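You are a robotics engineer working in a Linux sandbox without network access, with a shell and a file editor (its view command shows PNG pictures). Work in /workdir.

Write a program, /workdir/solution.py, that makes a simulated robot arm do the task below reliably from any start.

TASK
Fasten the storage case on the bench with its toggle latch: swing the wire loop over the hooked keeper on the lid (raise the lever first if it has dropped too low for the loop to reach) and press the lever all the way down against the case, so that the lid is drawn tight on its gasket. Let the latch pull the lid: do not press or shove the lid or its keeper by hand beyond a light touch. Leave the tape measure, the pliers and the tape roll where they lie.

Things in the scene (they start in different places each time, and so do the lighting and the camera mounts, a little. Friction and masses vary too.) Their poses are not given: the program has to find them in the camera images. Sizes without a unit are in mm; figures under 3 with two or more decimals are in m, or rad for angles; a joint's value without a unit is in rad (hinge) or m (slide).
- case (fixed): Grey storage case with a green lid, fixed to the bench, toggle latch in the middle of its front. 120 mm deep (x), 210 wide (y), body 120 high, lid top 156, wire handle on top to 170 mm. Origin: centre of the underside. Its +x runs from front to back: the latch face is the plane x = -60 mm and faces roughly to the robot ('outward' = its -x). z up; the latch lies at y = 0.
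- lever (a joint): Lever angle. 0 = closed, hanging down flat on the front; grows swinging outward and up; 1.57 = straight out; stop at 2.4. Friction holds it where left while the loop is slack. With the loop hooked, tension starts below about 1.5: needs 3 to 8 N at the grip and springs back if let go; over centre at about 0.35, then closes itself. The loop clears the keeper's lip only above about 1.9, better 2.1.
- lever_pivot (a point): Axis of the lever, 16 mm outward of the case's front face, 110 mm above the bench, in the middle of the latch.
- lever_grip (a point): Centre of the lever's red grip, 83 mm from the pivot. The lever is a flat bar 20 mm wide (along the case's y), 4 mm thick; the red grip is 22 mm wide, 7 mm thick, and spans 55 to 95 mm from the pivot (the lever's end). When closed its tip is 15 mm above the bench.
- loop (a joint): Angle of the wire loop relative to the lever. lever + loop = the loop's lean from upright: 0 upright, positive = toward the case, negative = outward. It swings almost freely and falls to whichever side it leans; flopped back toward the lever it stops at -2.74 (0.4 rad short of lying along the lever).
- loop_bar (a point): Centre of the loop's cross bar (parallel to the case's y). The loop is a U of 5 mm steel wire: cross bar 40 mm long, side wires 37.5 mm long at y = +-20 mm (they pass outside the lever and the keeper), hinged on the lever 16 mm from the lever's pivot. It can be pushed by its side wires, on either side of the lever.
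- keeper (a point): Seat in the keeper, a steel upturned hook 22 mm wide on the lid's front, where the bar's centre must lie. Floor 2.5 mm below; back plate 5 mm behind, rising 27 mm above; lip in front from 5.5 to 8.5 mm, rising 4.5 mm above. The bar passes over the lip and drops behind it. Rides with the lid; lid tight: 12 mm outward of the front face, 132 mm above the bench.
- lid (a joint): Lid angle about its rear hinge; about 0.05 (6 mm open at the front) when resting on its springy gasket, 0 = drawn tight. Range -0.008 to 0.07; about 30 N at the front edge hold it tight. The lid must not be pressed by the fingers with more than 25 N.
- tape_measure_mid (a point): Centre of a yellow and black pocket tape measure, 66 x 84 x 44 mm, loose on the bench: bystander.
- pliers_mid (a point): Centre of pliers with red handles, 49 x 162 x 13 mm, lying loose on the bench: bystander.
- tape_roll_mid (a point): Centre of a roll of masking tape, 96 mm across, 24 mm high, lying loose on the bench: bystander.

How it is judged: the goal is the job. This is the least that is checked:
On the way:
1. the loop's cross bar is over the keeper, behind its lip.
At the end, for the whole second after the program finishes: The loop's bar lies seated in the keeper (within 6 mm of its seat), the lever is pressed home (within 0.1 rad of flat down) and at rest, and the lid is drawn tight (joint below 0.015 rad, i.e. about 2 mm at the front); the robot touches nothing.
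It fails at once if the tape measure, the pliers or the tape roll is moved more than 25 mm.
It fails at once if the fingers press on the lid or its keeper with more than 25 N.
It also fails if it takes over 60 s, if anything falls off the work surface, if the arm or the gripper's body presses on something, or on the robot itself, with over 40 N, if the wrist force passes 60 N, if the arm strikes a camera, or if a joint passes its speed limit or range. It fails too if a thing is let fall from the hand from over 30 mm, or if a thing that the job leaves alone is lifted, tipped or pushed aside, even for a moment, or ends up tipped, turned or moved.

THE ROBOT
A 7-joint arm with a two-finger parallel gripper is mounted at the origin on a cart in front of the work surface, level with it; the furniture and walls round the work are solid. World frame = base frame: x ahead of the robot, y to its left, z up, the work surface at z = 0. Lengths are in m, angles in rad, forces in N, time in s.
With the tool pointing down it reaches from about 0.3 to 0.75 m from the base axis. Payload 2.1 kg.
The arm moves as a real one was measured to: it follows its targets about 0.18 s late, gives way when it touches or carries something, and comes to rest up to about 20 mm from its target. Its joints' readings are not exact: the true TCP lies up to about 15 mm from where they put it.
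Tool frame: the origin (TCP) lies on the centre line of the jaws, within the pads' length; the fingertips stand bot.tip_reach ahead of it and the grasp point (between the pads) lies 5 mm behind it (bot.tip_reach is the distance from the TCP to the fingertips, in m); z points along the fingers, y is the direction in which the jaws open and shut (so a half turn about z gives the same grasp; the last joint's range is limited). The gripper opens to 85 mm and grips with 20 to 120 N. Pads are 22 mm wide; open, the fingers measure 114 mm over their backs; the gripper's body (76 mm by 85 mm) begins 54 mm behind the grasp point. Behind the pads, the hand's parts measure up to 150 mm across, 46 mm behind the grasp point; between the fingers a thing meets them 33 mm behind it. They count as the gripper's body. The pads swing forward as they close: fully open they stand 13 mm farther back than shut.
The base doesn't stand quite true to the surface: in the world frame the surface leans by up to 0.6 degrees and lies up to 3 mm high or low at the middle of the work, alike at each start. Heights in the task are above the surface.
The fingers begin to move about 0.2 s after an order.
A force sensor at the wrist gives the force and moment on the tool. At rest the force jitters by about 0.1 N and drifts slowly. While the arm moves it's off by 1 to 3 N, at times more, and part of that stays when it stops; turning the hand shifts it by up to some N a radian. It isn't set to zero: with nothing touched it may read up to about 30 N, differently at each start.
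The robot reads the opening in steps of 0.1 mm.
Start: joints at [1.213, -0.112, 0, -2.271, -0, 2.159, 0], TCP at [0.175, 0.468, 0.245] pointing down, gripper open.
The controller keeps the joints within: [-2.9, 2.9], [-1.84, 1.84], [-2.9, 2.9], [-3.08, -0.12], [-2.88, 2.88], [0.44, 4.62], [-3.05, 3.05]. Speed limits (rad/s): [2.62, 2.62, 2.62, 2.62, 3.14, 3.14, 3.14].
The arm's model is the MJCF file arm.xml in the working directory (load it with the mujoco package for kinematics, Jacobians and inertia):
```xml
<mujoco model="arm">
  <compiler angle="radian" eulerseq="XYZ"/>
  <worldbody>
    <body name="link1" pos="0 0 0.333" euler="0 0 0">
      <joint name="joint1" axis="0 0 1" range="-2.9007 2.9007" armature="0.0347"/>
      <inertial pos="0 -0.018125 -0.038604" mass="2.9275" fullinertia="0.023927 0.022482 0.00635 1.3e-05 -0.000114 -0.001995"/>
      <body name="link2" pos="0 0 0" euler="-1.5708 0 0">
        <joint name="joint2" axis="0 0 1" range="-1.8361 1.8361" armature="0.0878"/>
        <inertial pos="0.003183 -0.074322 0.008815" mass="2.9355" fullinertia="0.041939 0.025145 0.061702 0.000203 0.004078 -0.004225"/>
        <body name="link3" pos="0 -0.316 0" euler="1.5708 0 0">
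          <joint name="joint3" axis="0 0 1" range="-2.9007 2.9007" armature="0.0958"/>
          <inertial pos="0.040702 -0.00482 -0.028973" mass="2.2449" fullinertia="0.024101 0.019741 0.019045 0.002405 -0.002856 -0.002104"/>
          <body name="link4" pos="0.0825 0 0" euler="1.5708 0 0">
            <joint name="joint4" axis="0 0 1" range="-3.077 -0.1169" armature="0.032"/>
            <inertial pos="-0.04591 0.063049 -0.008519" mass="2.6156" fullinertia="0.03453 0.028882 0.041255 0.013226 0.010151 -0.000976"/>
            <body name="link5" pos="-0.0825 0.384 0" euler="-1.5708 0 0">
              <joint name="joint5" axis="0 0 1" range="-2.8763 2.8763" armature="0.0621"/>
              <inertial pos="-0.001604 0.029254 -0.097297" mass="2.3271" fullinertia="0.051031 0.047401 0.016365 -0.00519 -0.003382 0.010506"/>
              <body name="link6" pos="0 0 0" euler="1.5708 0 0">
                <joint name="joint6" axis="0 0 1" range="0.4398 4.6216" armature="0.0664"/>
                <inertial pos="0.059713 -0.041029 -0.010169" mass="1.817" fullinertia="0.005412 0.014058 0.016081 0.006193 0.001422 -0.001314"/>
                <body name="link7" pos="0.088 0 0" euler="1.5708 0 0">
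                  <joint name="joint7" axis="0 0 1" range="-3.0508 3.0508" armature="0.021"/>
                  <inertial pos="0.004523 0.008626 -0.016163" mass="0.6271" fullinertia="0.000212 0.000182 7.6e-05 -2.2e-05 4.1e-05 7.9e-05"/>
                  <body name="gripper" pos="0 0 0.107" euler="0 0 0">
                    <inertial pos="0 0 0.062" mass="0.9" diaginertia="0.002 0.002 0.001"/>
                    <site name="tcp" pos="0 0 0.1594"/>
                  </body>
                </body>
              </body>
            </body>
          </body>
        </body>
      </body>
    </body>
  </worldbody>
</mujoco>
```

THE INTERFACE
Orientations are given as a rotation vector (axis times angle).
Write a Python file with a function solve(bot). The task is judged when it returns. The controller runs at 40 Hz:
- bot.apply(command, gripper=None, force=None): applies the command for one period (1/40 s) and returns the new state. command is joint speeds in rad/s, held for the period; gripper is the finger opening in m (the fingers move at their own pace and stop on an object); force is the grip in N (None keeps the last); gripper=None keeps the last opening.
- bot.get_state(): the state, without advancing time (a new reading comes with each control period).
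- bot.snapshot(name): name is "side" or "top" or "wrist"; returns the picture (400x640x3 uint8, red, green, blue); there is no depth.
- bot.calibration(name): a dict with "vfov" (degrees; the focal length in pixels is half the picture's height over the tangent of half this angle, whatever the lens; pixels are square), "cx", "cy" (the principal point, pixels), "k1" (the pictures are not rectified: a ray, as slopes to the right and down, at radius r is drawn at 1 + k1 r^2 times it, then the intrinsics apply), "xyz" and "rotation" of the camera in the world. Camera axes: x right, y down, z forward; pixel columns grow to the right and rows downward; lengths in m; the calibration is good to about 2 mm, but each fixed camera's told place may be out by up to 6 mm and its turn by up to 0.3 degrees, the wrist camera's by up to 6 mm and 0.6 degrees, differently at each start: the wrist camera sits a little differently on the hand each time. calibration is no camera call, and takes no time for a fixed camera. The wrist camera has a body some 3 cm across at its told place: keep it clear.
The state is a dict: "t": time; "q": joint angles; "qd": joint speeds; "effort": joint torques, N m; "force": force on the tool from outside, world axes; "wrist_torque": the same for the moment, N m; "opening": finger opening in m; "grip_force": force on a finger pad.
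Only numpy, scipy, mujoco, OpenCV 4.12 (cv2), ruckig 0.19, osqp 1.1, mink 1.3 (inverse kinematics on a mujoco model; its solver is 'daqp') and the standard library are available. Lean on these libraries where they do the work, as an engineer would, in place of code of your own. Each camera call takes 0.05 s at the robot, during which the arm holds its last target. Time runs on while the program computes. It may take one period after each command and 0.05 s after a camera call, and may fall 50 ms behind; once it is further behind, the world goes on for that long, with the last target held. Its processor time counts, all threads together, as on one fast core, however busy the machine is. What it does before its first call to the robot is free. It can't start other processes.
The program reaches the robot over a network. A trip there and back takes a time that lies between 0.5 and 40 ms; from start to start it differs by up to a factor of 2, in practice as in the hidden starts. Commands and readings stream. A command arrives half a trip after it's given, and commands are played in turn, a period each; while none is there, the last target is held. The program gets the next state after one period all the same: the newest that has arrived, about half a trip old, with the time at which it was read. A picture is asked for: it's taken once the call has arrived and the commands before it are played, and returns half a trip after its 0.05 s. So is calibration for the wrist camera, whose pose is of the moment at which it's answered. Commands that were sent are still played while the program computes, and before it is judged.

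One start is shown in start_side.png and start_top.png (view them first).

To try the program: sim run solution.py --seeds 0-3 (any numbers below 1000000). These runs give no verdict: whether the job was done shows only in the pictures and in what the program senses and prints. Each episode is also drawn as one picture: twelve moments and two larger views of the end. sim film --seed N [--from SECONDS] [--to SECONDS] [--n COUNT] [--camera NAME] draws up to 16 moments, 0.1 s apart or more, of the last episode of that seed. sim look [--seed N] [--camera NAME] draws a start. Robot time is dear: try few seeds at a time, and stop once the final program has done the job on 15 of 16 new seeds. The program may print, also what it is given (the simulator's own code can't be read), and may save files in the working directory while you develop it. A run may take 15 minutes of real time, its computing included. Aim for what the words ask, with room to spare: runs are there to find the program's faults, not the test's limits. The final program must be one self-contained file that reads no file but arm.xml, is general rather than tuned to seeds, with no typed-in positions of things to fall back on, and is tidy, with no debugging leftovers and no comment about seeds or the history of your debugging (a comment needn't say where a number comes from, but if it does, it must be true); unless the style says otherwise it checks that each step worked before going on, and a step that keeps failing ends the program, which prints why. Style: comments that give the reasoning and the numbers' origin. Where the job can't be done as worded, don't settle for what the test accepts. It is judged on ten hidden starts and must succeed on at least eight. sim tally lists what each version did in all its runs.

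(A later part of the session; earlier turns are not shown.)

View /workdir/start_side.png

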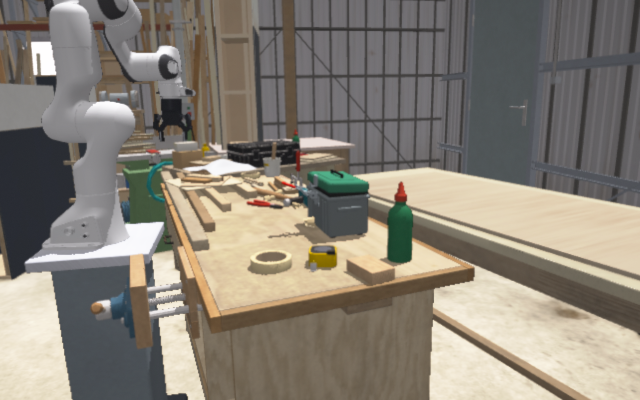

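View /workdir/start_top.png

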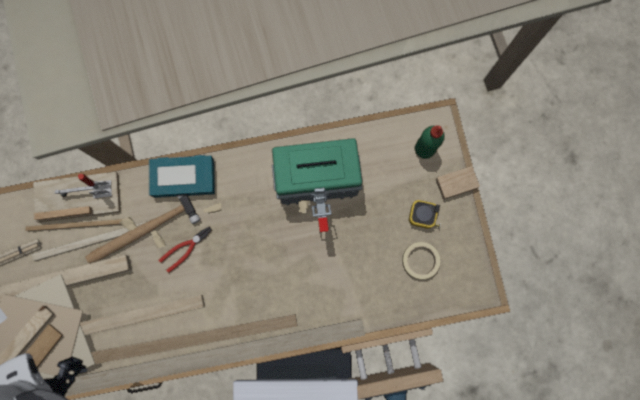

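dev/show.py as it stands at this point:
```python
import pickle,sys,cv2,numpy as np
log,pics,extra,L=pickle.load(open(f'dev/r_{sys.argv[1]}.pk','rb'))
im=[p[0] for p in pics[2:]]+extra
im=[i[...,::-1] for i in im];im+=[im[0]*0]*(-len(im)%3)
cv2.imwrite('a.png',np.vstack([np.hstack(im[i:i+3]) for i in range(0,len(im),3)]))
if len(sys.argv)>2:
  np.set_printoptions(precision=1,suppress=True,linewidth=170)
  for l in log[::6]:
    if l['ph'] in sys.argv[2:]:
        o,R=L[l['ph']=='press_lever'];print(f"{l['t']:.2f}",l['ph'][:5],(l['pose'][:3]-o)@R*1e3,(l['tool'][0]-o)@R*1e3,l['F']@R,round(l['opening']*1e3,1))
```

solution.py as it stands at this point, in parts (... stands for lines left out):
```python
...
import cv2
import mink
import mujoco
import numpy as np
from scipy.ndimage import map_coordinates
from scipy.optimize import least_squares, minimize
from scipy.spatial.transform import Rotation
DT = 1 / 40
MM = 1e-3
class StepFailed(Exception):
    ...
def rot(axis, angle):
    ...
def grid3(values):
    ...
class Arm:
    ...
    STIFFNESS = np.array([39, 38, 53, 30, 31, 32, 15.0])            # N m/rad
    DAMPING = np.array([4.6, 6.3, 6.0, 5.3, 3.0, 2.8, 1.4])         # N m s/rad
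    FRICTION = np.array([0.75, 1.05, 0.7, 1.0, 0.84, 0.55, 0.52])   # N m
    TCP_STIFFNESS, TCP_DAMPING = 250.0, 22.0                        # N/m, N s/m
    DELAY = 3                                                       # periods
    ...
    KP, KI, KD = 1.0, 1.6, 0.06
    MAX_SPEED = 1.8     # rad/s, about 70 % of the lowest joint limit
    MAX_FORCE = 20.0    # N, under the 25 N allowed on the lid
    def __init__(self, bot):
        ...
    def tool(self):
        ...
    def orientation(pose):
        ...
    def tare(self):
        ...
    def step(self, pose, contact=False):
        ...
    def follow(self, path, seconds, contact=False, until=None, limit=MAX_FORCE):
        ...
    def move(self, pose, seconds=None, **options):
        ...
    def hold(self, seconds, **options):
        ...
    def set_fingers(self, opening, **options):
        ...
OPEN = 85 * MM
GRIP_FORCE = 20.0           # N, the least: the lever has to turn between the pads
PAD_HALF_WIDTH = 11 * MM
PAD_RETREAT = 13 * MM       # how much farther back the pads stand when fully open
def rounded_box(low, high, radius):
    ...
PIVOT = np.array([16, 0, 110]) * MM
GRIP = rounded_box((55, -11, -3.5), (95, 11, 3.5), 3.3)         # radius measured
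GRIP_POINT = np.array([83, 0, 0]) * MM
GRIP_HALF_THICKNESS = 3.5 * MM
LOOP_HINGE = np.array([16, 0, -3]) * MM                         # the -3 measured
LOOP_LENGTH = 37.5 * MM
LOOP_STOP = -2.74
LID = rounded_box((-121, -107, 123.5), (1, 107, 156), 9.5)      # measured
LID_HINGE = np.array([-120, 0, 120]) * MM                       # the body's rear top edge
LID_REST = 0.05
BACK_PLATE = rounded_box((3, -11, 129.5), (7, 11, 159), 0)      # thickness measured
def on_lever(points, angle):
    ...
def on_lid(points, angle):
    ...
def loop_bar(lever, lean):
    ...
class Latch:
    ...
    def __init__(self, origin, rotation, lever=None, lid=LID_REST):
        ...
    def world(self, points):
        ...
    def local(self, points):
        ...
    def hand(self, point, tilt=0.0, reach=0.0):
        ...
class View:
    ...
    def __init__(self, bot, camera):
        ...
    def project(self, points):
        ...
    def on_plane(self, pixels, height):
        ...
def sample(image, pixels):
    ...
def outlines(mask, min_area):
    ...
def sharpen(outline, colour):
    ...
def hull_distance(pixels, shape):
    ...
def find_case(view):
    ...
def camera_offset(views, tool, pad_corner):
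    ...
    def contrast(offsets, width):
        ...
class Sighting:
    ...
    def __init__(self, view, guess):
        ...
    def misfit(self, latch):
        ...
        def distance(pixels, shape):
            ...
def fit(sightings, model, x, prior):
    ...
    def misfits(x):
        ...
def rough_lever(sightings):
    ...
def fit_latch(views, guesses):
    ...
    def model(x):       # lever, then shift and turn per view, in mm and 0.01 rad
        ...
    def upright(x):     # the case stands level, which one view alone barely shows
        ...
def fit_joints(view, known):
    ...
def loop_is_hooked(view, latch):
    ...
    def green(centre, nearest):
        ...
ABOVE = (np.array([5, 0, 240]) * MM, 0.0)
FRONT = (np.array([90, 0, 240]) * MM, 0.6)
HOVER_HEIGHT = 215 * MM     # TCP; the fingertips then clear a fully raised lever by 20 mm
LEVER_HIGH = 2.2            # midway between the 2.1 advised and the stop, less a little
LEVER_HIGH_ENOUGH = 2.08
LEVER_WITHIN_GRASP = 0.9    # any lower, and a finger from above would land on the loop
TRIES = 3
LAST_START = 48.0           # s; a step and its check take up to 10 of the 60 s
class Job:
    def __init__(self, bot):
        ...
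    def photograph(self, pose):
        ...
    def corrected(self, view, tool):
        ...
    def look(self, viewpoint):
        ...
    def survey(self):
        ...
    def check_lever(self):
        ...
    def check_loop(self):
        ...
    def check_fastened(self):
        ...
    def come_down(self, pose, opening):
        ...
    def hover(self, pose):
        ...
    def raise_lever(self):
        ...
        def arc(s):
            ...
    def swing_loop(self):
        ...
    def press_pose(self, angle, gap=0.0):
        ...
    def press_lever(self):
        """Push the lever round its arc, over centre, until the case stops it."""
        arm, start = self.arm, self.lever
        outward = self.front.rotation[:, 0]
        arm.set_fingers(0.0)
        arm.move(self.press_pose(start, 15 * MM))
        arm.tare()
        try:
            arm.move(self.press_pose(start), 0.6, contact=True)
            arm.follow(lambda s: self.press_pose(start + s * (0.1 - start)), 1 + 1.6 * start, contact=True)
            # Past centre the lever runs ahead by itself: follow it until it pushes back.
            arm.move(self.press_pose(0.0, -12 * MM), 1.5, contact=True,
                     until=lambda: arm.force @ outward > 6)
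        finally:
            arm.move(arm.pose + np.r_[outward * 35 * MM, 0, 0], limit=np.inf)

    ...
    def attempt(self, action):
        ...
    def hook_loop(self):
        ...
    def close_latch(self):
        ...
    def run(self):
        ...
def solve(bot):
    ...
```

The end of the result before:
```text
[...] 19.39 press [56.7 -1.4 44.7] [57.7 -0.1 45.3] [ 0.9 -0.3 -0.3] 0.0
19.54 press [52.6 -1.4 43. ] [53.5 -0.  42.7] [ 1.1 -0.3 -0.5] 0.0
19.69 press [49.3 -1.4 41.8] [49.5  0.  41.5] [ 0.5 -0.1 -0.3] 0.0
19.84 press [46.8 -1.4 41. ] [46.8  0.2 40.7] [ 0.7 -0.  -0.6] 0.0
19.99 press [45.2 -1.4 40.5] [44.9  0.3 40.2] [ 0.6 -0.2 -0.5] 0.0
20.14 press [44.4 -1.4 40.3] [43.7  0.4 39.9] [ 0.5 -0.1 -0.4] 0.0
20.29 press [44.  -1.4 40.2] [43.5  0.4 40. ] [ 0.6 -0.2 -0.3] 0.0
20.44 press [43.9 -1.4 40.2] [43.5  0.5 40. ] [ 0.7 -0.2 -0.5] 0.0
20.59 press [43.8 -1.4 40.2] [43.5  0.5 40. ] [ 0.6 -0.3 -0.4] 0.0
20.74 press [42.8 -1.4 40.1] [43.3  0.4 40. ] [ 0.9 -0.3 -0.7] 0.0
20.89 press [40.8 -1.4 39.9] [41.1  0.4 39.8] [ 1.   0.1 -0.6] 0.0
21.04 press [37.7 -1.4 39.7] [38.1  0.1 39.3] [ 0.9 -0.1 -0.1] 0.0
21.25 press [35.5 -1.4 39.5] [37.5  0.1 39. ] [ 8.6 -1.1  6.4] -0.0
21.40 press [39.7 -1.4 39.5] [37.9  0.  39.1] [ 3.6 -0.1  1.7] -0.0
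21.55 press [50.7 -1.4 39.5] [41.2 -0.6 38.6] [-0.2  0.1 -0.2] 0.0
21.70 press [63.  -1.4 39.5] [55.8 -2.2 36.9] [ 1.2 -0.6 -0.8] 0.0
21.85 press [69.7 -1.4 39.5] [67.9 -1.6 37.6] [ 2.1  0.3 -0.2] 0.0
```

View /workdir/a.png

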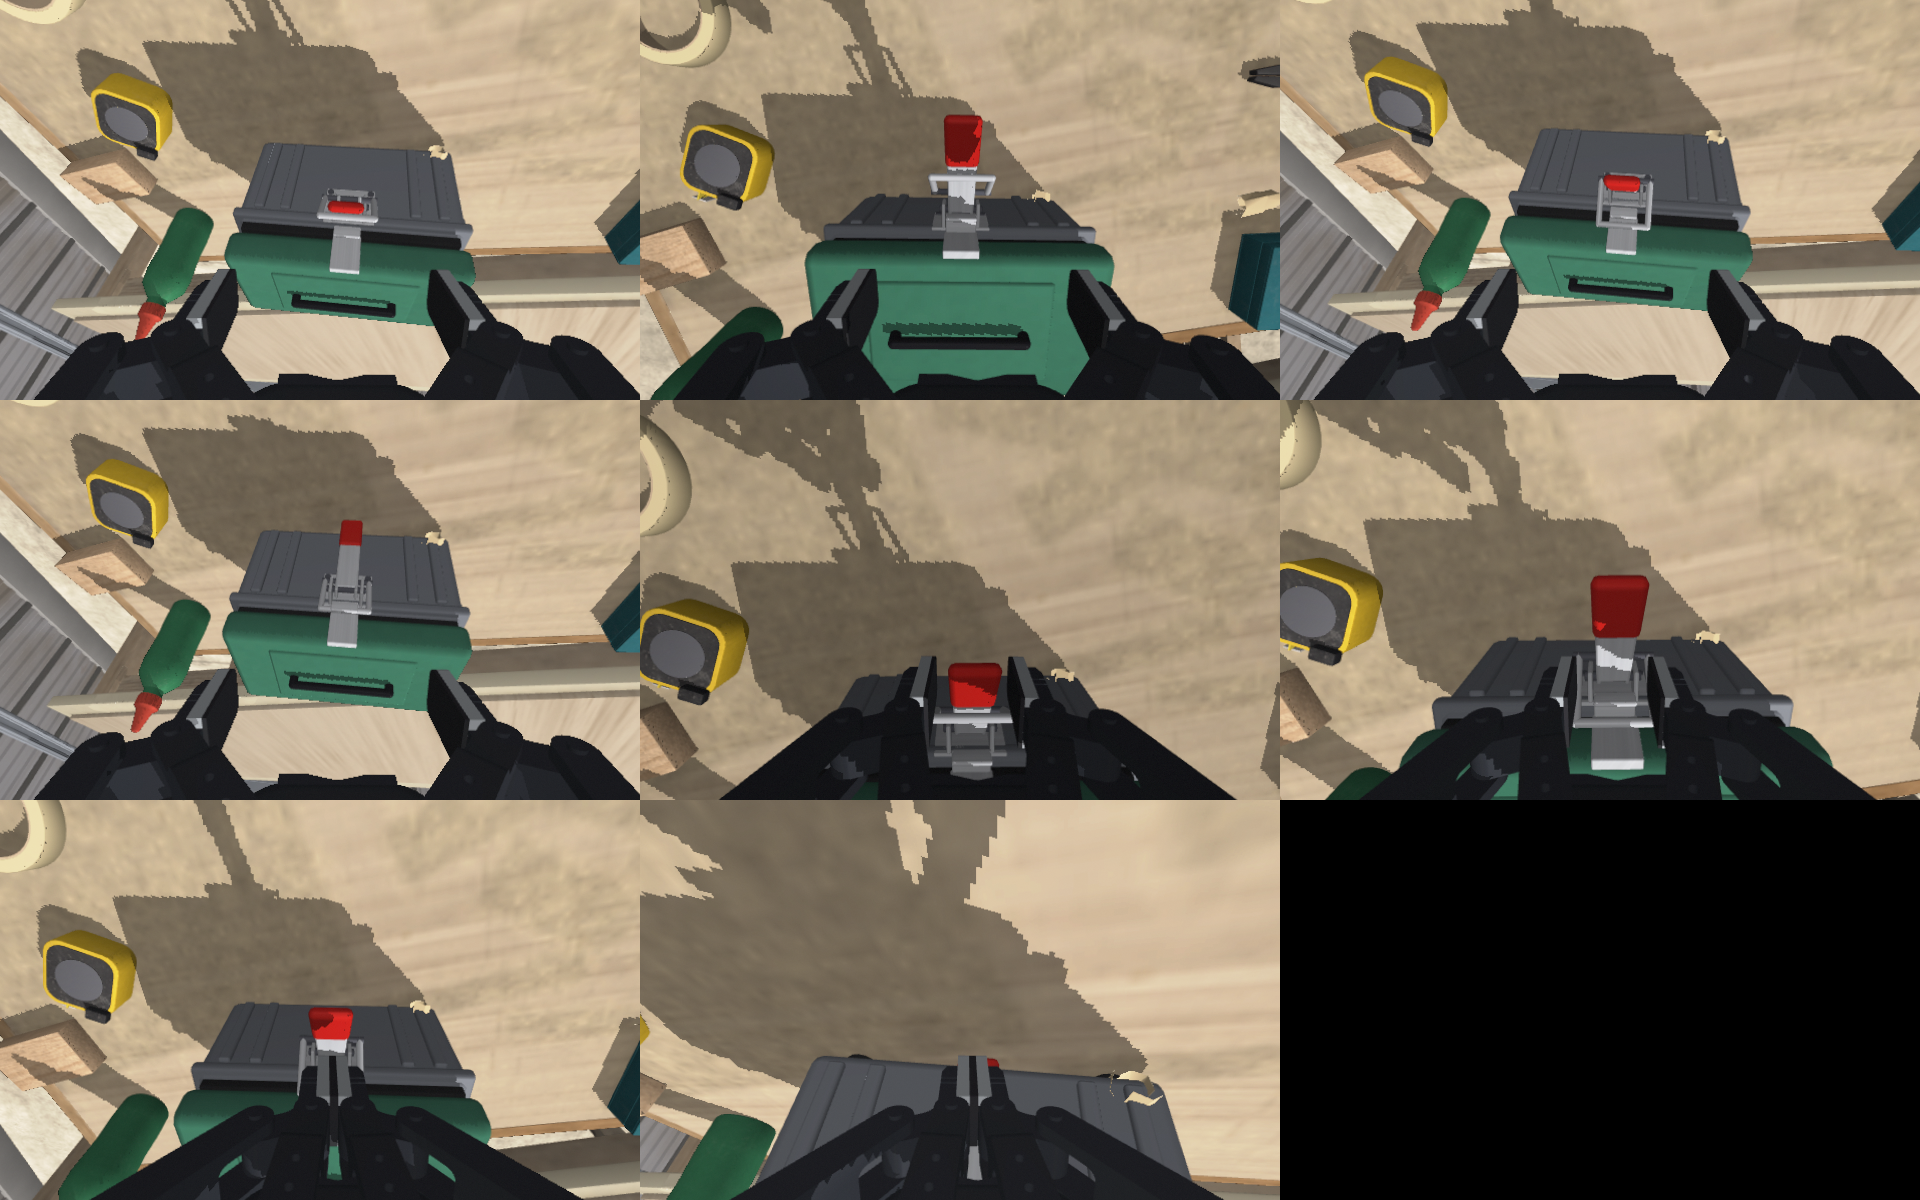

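```bash
cd /workdir; sed -i 's/self.press_pose(0.0, -12 \* MM), 1.5/self.press_pose(0.0, -8 * MM), 1.8/' solution.py; sim run dev/rec.py --seeds 12; sim run dev/rec.py --seeds 10; python dev/show.py 1 raise_lever
```

View /workdir/a.png

```text
seed 12: ran (33.55 s, 0.33 s of it while the program computed)
  peaks (forces smoothed over 0.04 s; joint_speed as a share of its limit): {'wrist_N': 12.47, 'joint_speed': 0.47}
  printed:
       [survey t=5.3 maxF=3.4] [0.1 0.7 4. ] [621.2   4.3 121.1] [622.5  10.2 121.9] 1.271
    lever found at 1.27 rad
       [raise_lever t=12.7 maxF=7.2]  [621.2   4.3 121.1] [622.5  10.2 121.9] 1.271
       [check_lever t=14.0 maxF=2.2]  [622.1   4.3 119. ] [622.5  10.2 121.9] 2.112
    lever raised to 2.11 rad
       [swing_loop t=19.7 maxF=1.6]  [622.1   4.3 119. ] [622.5  10.2 121.9] 2.112
       [check_loop t=21.4 maxF=2.3]  [622.1   4.3 119. ] [622.6   9.9 121.8] 2.109
    loop is over the keeper
       [press_lever t=30.3 maxF=12.4]  [622.1   4.3 119. ] [622.6   9.9 121.8] 2.109
       [check_fastened t=32.1 maxF=3.2]  [622.1   4.3 119. ] [622.6   9.9 121.8] 0.026
    lever at 0.03 rad, lid at -0.002 rad
    the case is fastened
    saved 1
seed 12 drawn, picture: /workdir/pics/film_8_12.png
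1 run
seed 10: ran (33.0 s, 0.32 s of it while the program computed)
  peaks (forces smoothed over 0.04 s; joint_speed as a share of its limit): {'wrist_N': 13.14, 'joint_speed': 0.49}
  printed:
       [survey t=5.6 maxF=2.9] [-5.6 -2.7 -2.8] [ 636.9 -103.6  120.7] [638.8 -97.8 122. ] 1.798
    lever found at 1.80 rad
       [raise_lever t=12.2 maxF=6.7]  [ 636.9 -103.6  120.7] [638.8 -97.8 122. ] 1.798
       [check_lever t=13.5 maxF=2.1]  [ 636.9 -104.   119.5] [638.8 -97.8 122. ] 2.107
    lever raised to 2.11 rad
       [swing_loop t=19.1 maxF=2.3]  [ 636.9 -104.   119.5] [638.8 -97.8 122. ] 2.107
       [check_loop t=20.9 maxF=2.5]  [ 636.9 -104.   119.5] [638.7 -98.2 121.8] 2.103
    loop is over the keeper
       [press_lever t=29.8 maxF=13.2]  [ 636.9 -104.   119.5] [638.7 -98.2 121.8] 2.103
       [check_fastened t=31.6 maxF=2.4]  [ 636.9 -104.   119.5] [638.7 -98.2 121.8] 0.029
    lever at 0.03 rad, lid at -0.002 rad
    the case is fastened
    saved 2
seed 10 drawn, picture: /workdir/pics/film_9_10.png
1 run
5.80 raise [ 12.  -10.3 231. ] [  9.3 -10.  231.8] [-0.1  0.1  0. ] 85.0
5.95 raise [ 23.4  -8.5 229.1] [ 13.3  -9.6 231.4] [-1.6 -0.1 -0.2] 77.2
6.10 raise [ 45.4  -5.1 225.2] [ 31.7  -6.  228.8] [-0.8  0.4  0.8] 56.4
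6.25 raise [ 70.6  -1.2 220.9] [ 59.3  -1.5 224. ] [ 1.  -0.7  0.5] 55.0
6.40 raise [ 89.7   1.8 217.5] [ 84.2   0.2 218.9] [ 0.5  0.5 -0.9] 55.0
6.55 raise [ 97.1   3.  216.2] [ 97.8   1.4 215.3] [ 1.2 -0.  -0.7] 55.0
6.70 raise [ 97.5   3.  215.9] [ 99.5   2.1 214.7] [0.1 0.2 0.1] 55.0
6.85 raise [ 97.5   2.9 210. ] [ 99.7   2.1 213.5] [-0.2 -0.2  0.9] 55.0
7.00 raise [ 97.3   2.5 193.2] [ 99.3   1.9 201.5] [-0.6 -0.7  1.1] 55.0
7.15 raise [ 97.1   1.8 167.1] [ 99.    1.3 176.5] [0.8 0.  0.5] 55.0
7.30 raise [ 96.9   1.1 137.5] [ 97.9   0.8 147.7] [0.9 0.9 0.3] 55.0
7.45 raise [ 96.7   0.5 111.4] [ 97.3   0.4 120.2] [-0.7  1.2  1. ] 55.0
7.60 raise [96.6  0.1 94.7] [96.7 -0.  99.2] [-0.8  0.6  0.4] 55.0
7.75 raise [96.5 -0.1 88.7] [96.2 -0.1 89.2] [-0.1  0.  -0.4] 55.0
7.90 raise [96.5 -0.1 88.4] [96.2 -0.2 88.3] [-0.1  0.2 -0.2] 55.0
8.05 raise [96.5 -0.1 88.4] [96.2 -0.2 88.3] [-0.   0.2 -0.1] 55.0
8.20 raise [96.5 -0.1 88.4] [96.1 -0.1 88.3] [-0.2  0.1 -0.1] 55.0
8.35 raise [96.5 -0.1 88.4] [96.2 -0.1 88.3] [-0.2  0.1  0. ] 53.6
8.50 raise [96.5 -0.1 88.4] [96.2 -0.1 88.3] [-0.1  0.  -0. ] 31.8
8.65 raise [96.5 -0.1 88.4] [96.1 -3.1 88. ] [-0.7 -2.5  0.8] 21.4
8.87 raise [96.5 -0.1 88.5] [96.2 -3.2 88. ] [-0.9 -2.6  1. ] 21.4
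9.02 raise [96.7 -0.1 89.1] [96.1 -3.2 88.1] [-1.  -2.5  0.7] 21.4
9.17 raise [97.3 -0.  91.2] [96.1 -3.2 88.4] [ 0.6 -2.5 -0.7] 21.4
9.32 raise [98.3  0.  95.3] [96.4 -3.2 90. ] [-1.  -1.6 -3.1] 21.4
9.47 raise [ 99.3   0.1 101.4] [97.  -3.1 93.2] [-1.8 -1.5 -4.8] 21.4
9.62 raise [ 99.9   0.3 109.3] [ 98.   -2.9 100. ] [-2.5 -1.1 -5. ] 21.4
9.77 raise [ 99.7   0.4 118.5] [ 98.6  -2.6 109.6] [-2.6 -0.8 -5.3] 21.4
9.92 raise [ 98.4   0.5 128.2] [ 98.1  -2.3 118.9] [-2.2 -1.6 -5.3] 21.4
10.07 raise [ 96.    0.7 137.5] [ 96.7  -2.  127.3] [-1.9 -1.8 -5.4] 21.4
10.22 raise [ 92.8   0.8 145.8] [ 94.5  -1.8 135.6] [-1.7 -1.8 -6.1] 21.4
10.37 raise [ 89.5   0.9 152.4] [ 91.7  -1.6 143. ] [-1.3 -1.8 -5.8] 21.4
10.52 raise [ 86.7   0.9 157.2] [ 89.3  -1.5 148.1] [-0.4 -2.1 -5.7] 21.4
10.67 raise [ 84.7   1.  160.1] [ 87.5  -1.4 151.5] [ 0.  -2.  -5.5] 21.4
10.82 raise [ 83.8   1.  161.4] [ 86.3  -1.3 153.6] [ 0.1 -1.8 -5.6] 21.4
10.97 raise [ 83.6   1.  161.7] [ 85.9  -1.3 154.2] [ 0.5 -2.3 -5.4] 21.4
11.12 raise [ 83.6   1.  161.7] [ 85.9  -1.3 154.2] [ 0.5 -2.3 -5.2] 21.4
11.27 raise [ 83.6   1.  161.7] [ 85.9  -1.3 154.2] [ 0.5 -2.4 -5.2] 21.4
11.42 raise [ 83.6   1.  161.7] [ 85.9  -1.3 154.2] [ 0.6 -2.4 -5.3] 21.4
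11.57 raise [ 83.6   1.  161.7] [ 84.9  -0.9 155.6] [ 0.1  0.1 -1.2] 29.7
11.72 raise [ 83.6   1.  161.7] [ 81.7   0.2 162.5] [-0.2 -0.2  0.8] 45.0
11.93 raise [ 83.6   1.  162. ] [ 82.4   0.  161.9] [-0.1 -0.1 -0.2] 45.0
12.08 raise [ 83.6   1.2 168.7] [ 82.1   0.1 163.1] [ 0.   0.2 -0.7] 45.0
12.23 raise [ 83.7   1.5 184.4] [ 82.4   0.3 175.2] [ 0.8 -0.  -1.3] 45.0
12.38 raise [ 83.9   2.  202.3] [ 83.1   0.8 196.2] [-0.5  0.5 -0.4] 45.0
12.53 raise [ 84.    2.3 213.9] [ 84.3   1.1 210.7] [-0.3 -0.5  0.6] 45.0
12.68 raise [ 84.    2.3 216.3] [ 84.1   1.2 214.7] [-0.1 -0.2  0.2] 45.0
```

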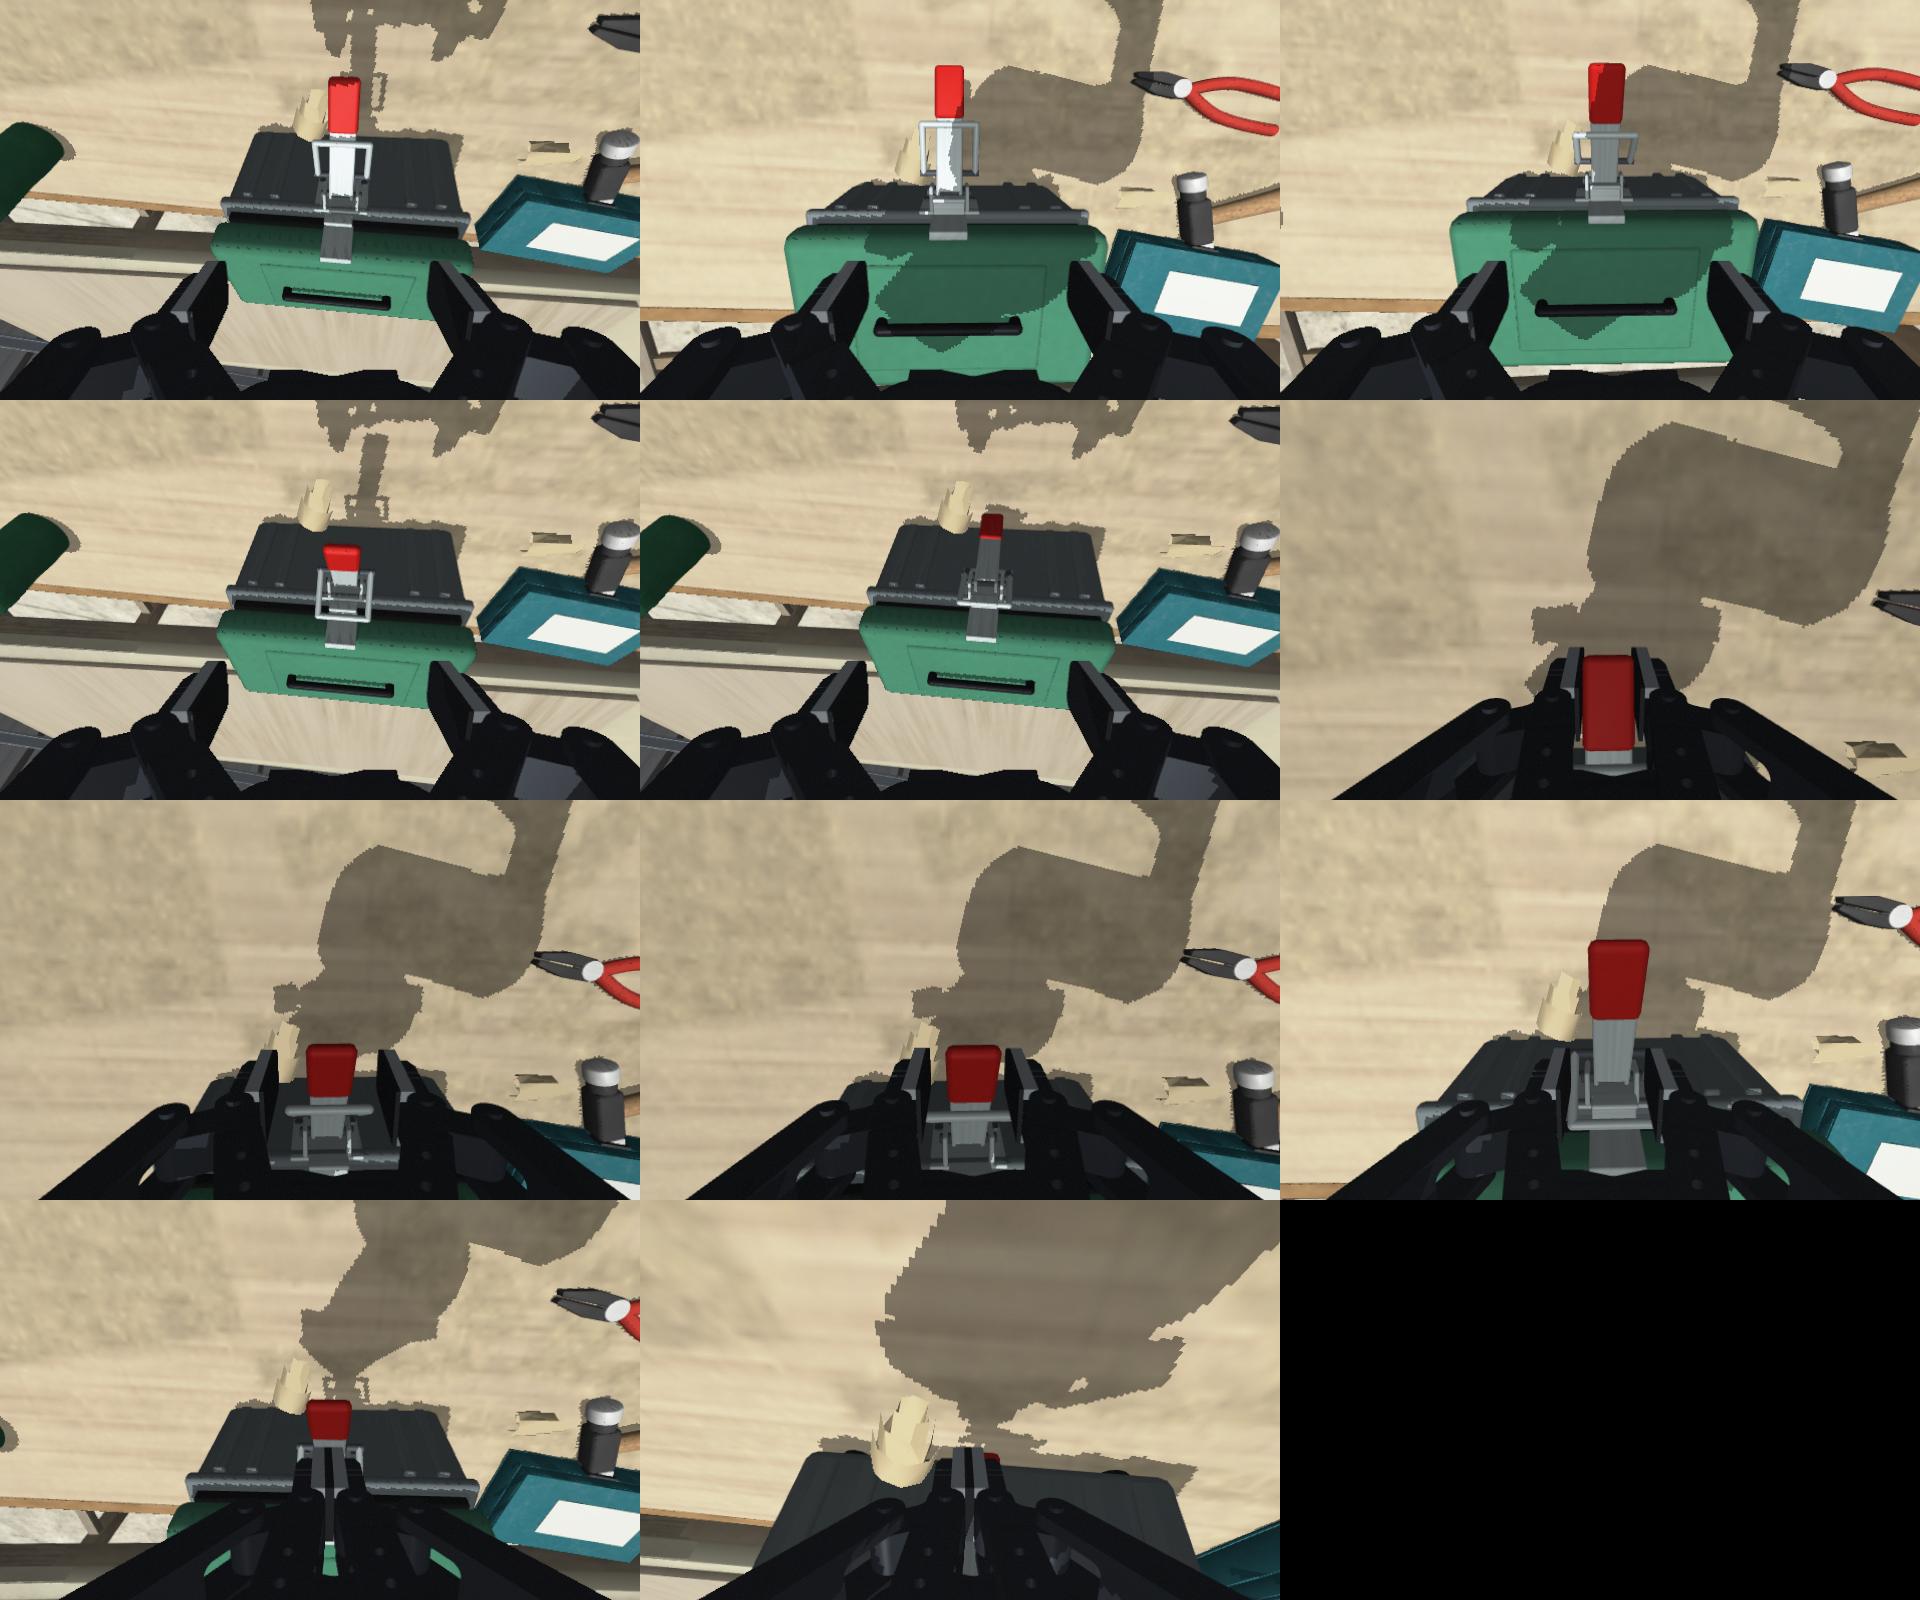

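```bash
cd /workdir; sim film --seed 10 --from 26 --to 30 --n 6 --camera side; for s in $(seq 30 69); do sim look --seed $s --camera top; sim look --seed $s --camera wrist; done > dev/looks.txt; python - <<'E'
exec(open('solution.py').read())
import pickle
F=[l.split()[-1] for l in open('dev/looks.txt')]
c=pickle.load(open('dev/e0.pk','rb'))['top'][0]
class B:
    def __init__(s,p):s.p=p
    def snapshot(s,n):return s.p[0]
    def calibration(s,n):return s.p[1]
T=[]
for i,(a,b) in enumerate(zip(F[::2],F[1::2])):
    v=View(B((cv2.imread(a)[...,::-1],c)),'')
    o=max(outlines(v.is_green,1000),key=len);sz=cv2.minAreaRect((v.on_plane(o,.156)[:,:2]*1e3).astype('f4'))[1]
    try: L=find_case(v);print(30+i,(L.origin*1e3).round(),np.degrees(L.hand([0,0,0])[3]).round(),np.round(sz),end=' | ')
    except StepFailed as e: print(i,e,sz)
    w=cv2.imread(b);print(w[380,100],w[380,540],w[390,320]);T.append(cv2.resize(w,(240,150),interpolation=3))
cv2.imwrite('m.png',np.vstack([np.hstack(T[i:i+8]) for i in range(0,40,8)]))
E
ls -t pics | grep film | head -2
```

View /workdir/m.png

```text
picture: /workdir/pics/part_0_10.png
30 [625. -64.   0.] 3.0 [118. 207.] | [9 6 7] [14 13 11] [22 18 17]
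31 [620. -37.   0.] -16.0 [207. 119.] | [9 8 7] [10  8  8] [6 3 6]
32 [632.  47.   0.] -1.0 [208. 120.] | [19 17 15] [19 17 13] [12 10  9]
33 [604. -30.   0.] -8.0 [208. 119.] | [18 15 13] [26 23 21] [13 10 10]
34 [612.  27.   0.] 7.0 [119. 209.] | [11  8  9] [12  9  9] [5 7 7]
35 [620. -60.   0.] 15.0 [120. 210.] | [4 3 3] [14 11 11] [6 7 4]
36 [599. -69.   0.] -3.0 [208. 119.] | [9 9 7] [17 15 14] [ 9  8 10]
37 [632. -24.   0.] 6.0 [120. 210.] | [16 15 11] [14 12 11] [8 9 6]
38 [ 618. -100.    0.] 5.0 [121. 211.] | [8 8 7] [22 20 19] [12 14 15]
39 [664. -89.   0.] -2.0 [208. 120.] | [20 19 18] [24 22 20] [11 10  8]
40 [641.  -5.   0.] -16.0 [212. 122.] | [16 12 13] [14 13 10] [8 8 6]
41 [638.  -0.   0.] 12.0 [119. 208.] | [18 15 15] [14 13 12] [16 13 13]
42 [631. -53.   0.] 5.0 [120. 208.] | [15 13 15] [13 11 11] [20 24 28]
43 [ 648. -139.    0.] 13.0 [120. 210.] | [12 12 10] [13 13 11] [8 7 7]
44 [ 610. -112.    0.] 17.0 [120. 209.] | [15 12 11] [16 15 13] [8 7 7]
45 [621. -40.   0.] 12.0 [120. 209.] | [18 17 15] [38 34 33] [10 11 10]
46 [ 670. -136.    0.] 5.0 [121. 212.] | [11 10  8] [13 12 13] [13 15 18]
47 [ 651. -119.    0.] -11.0 [214. 123.] | [15 13 13] [18 15 13] [13  8  8]
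48 [586.   5.   0.] 0.0 [118. 206.] | [17 15 14] [15 14 12] [9 9 7]
49 [618. -40.   0.] 3.0 [120. 209.] | [17 18 19] [12  9  9] [13 17 19]
50 [643.  -1.   0.] 16.0 [120. 209.] | [14 14 12] [15 14 13] [15 13 12]
51 [646.  23.   0.] -8.0 [211. 121.] | [16 15 13] [16 15 14] [12 12 10]
52 [637.  -4.   0.] -17.0 [209. 121.] | [16 16 13] [17 16 13] [17 15 13]
53 [607. -31.   0.] 14.0 [120. 210.] | [17 18 18] [18 17 17] [18 19 22]
54 [609. -36.   0.] 2.0 [119. 206.] | [18 14 13] [17 14 13] [14 11 10]
55 [653.  55.   0.] -8.0 [210. 122.] | [16 13 13] [12 10  9] [10 10  8]
56 [ 640. -127.    0.] 9.0 [120. 208.] | [32 29 28] [21 20 19] [17 18 21]
57 [625. -56.   0.] -5.0 [208. 119.] | [24 21 17] [24 21 20] [12 11 10]
58 [625.  63.   0.] -10.0 [209. 119.] | [20 20 19] [16 12 14] [13 14 15]
59 [618.  39.   0.] -3.0 [207. 119.] | [18 16 14] [20 16 16] [9 9 8]
60 [ 627. -158.    0.] 17.0 [121. 212.] | [19 16 15] [37 34 32] [11  9  8]
61 [633. -10.   0.] 8.0 [121. 211.] | [14 12 13] [16 15 14] [12 12 13]
62 [640. -56.   0.] -16.0 [209. 120.] | [11 12  8] [16 13 11] [7 5 6]
63 [624.  37.   0.] 0.0 [116. 207.] | [21 19 17] [19 15 13] [9 6 5]
64 [636. -46.   0.] -6.0 [210. 121.] | [23 19 17] [20 17 16] [6 7 7]
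65 [601. -19.   0.] -9.0 [210. 120.] | [31 27 24] [13 11  8] [12  9  7]
66 [652. -12.   0.] 5.0 [120. 208.] | [12 13 12] [18 16 16] [13 16 19]
67 [ 618. -119.    0.] -7.0 [208. 119.] | [5 3 4] [29 29 27] [9 8 7]
68 [592. -97.   0.] -11.0 [206. 119.] | [25 22 20] [17 15 14] [13 13 15]
69 [625. -31.   0.] 9.0 [118. 206.] | [15 16 16] [8 7 8] [10 14 17]
film_9_10.png
film_8_12.png
```

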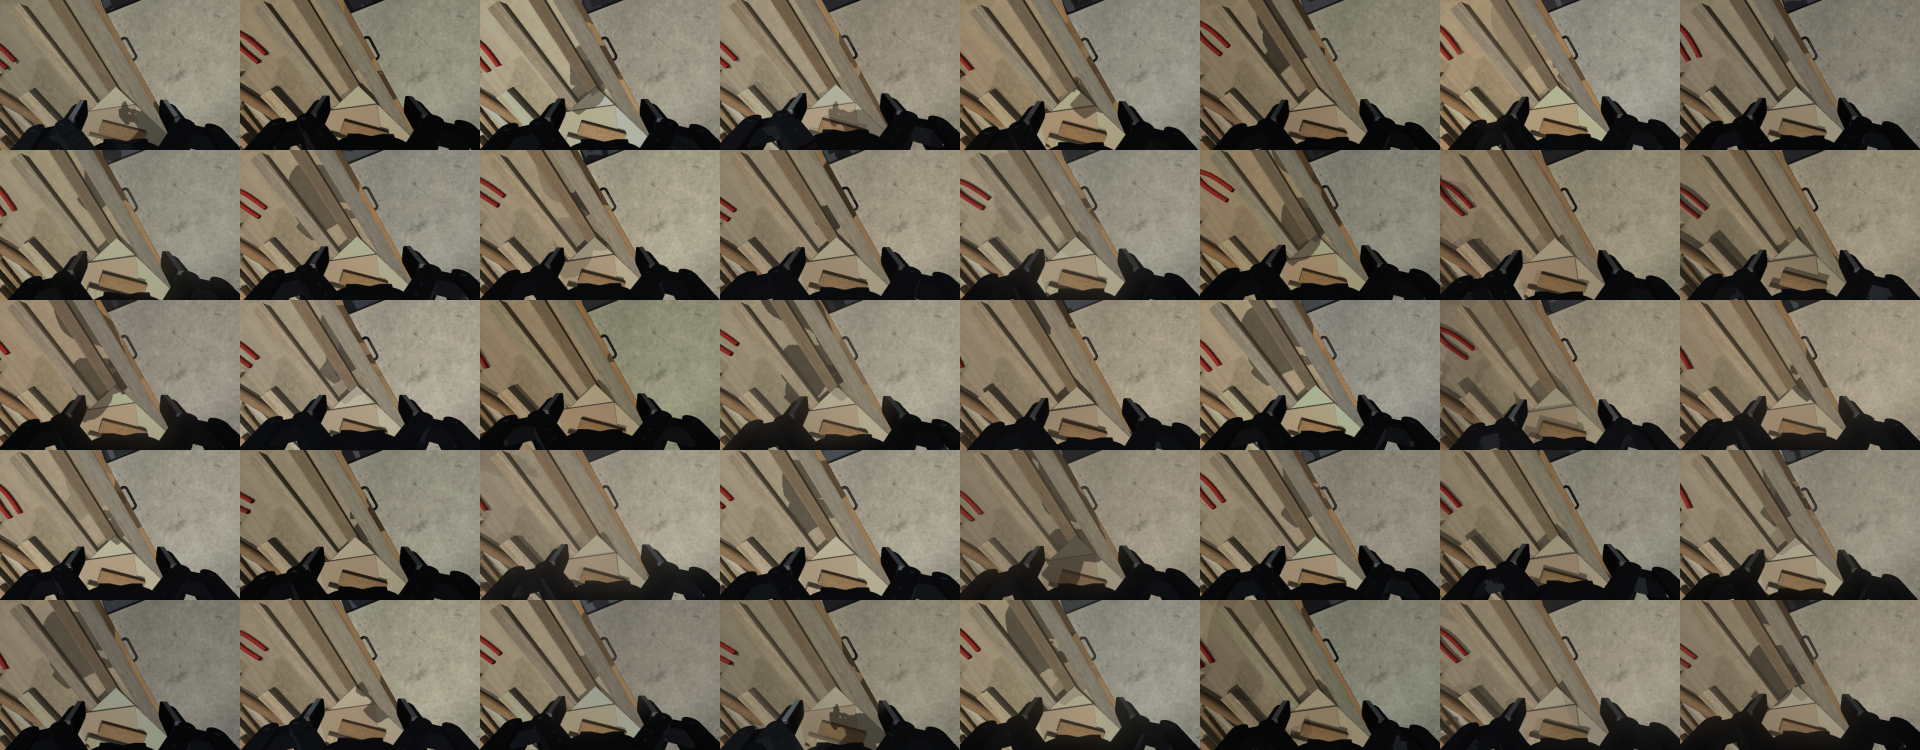

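View /workdir/pics/part_0_10.png

View /workdir/pics/film_9_10.png

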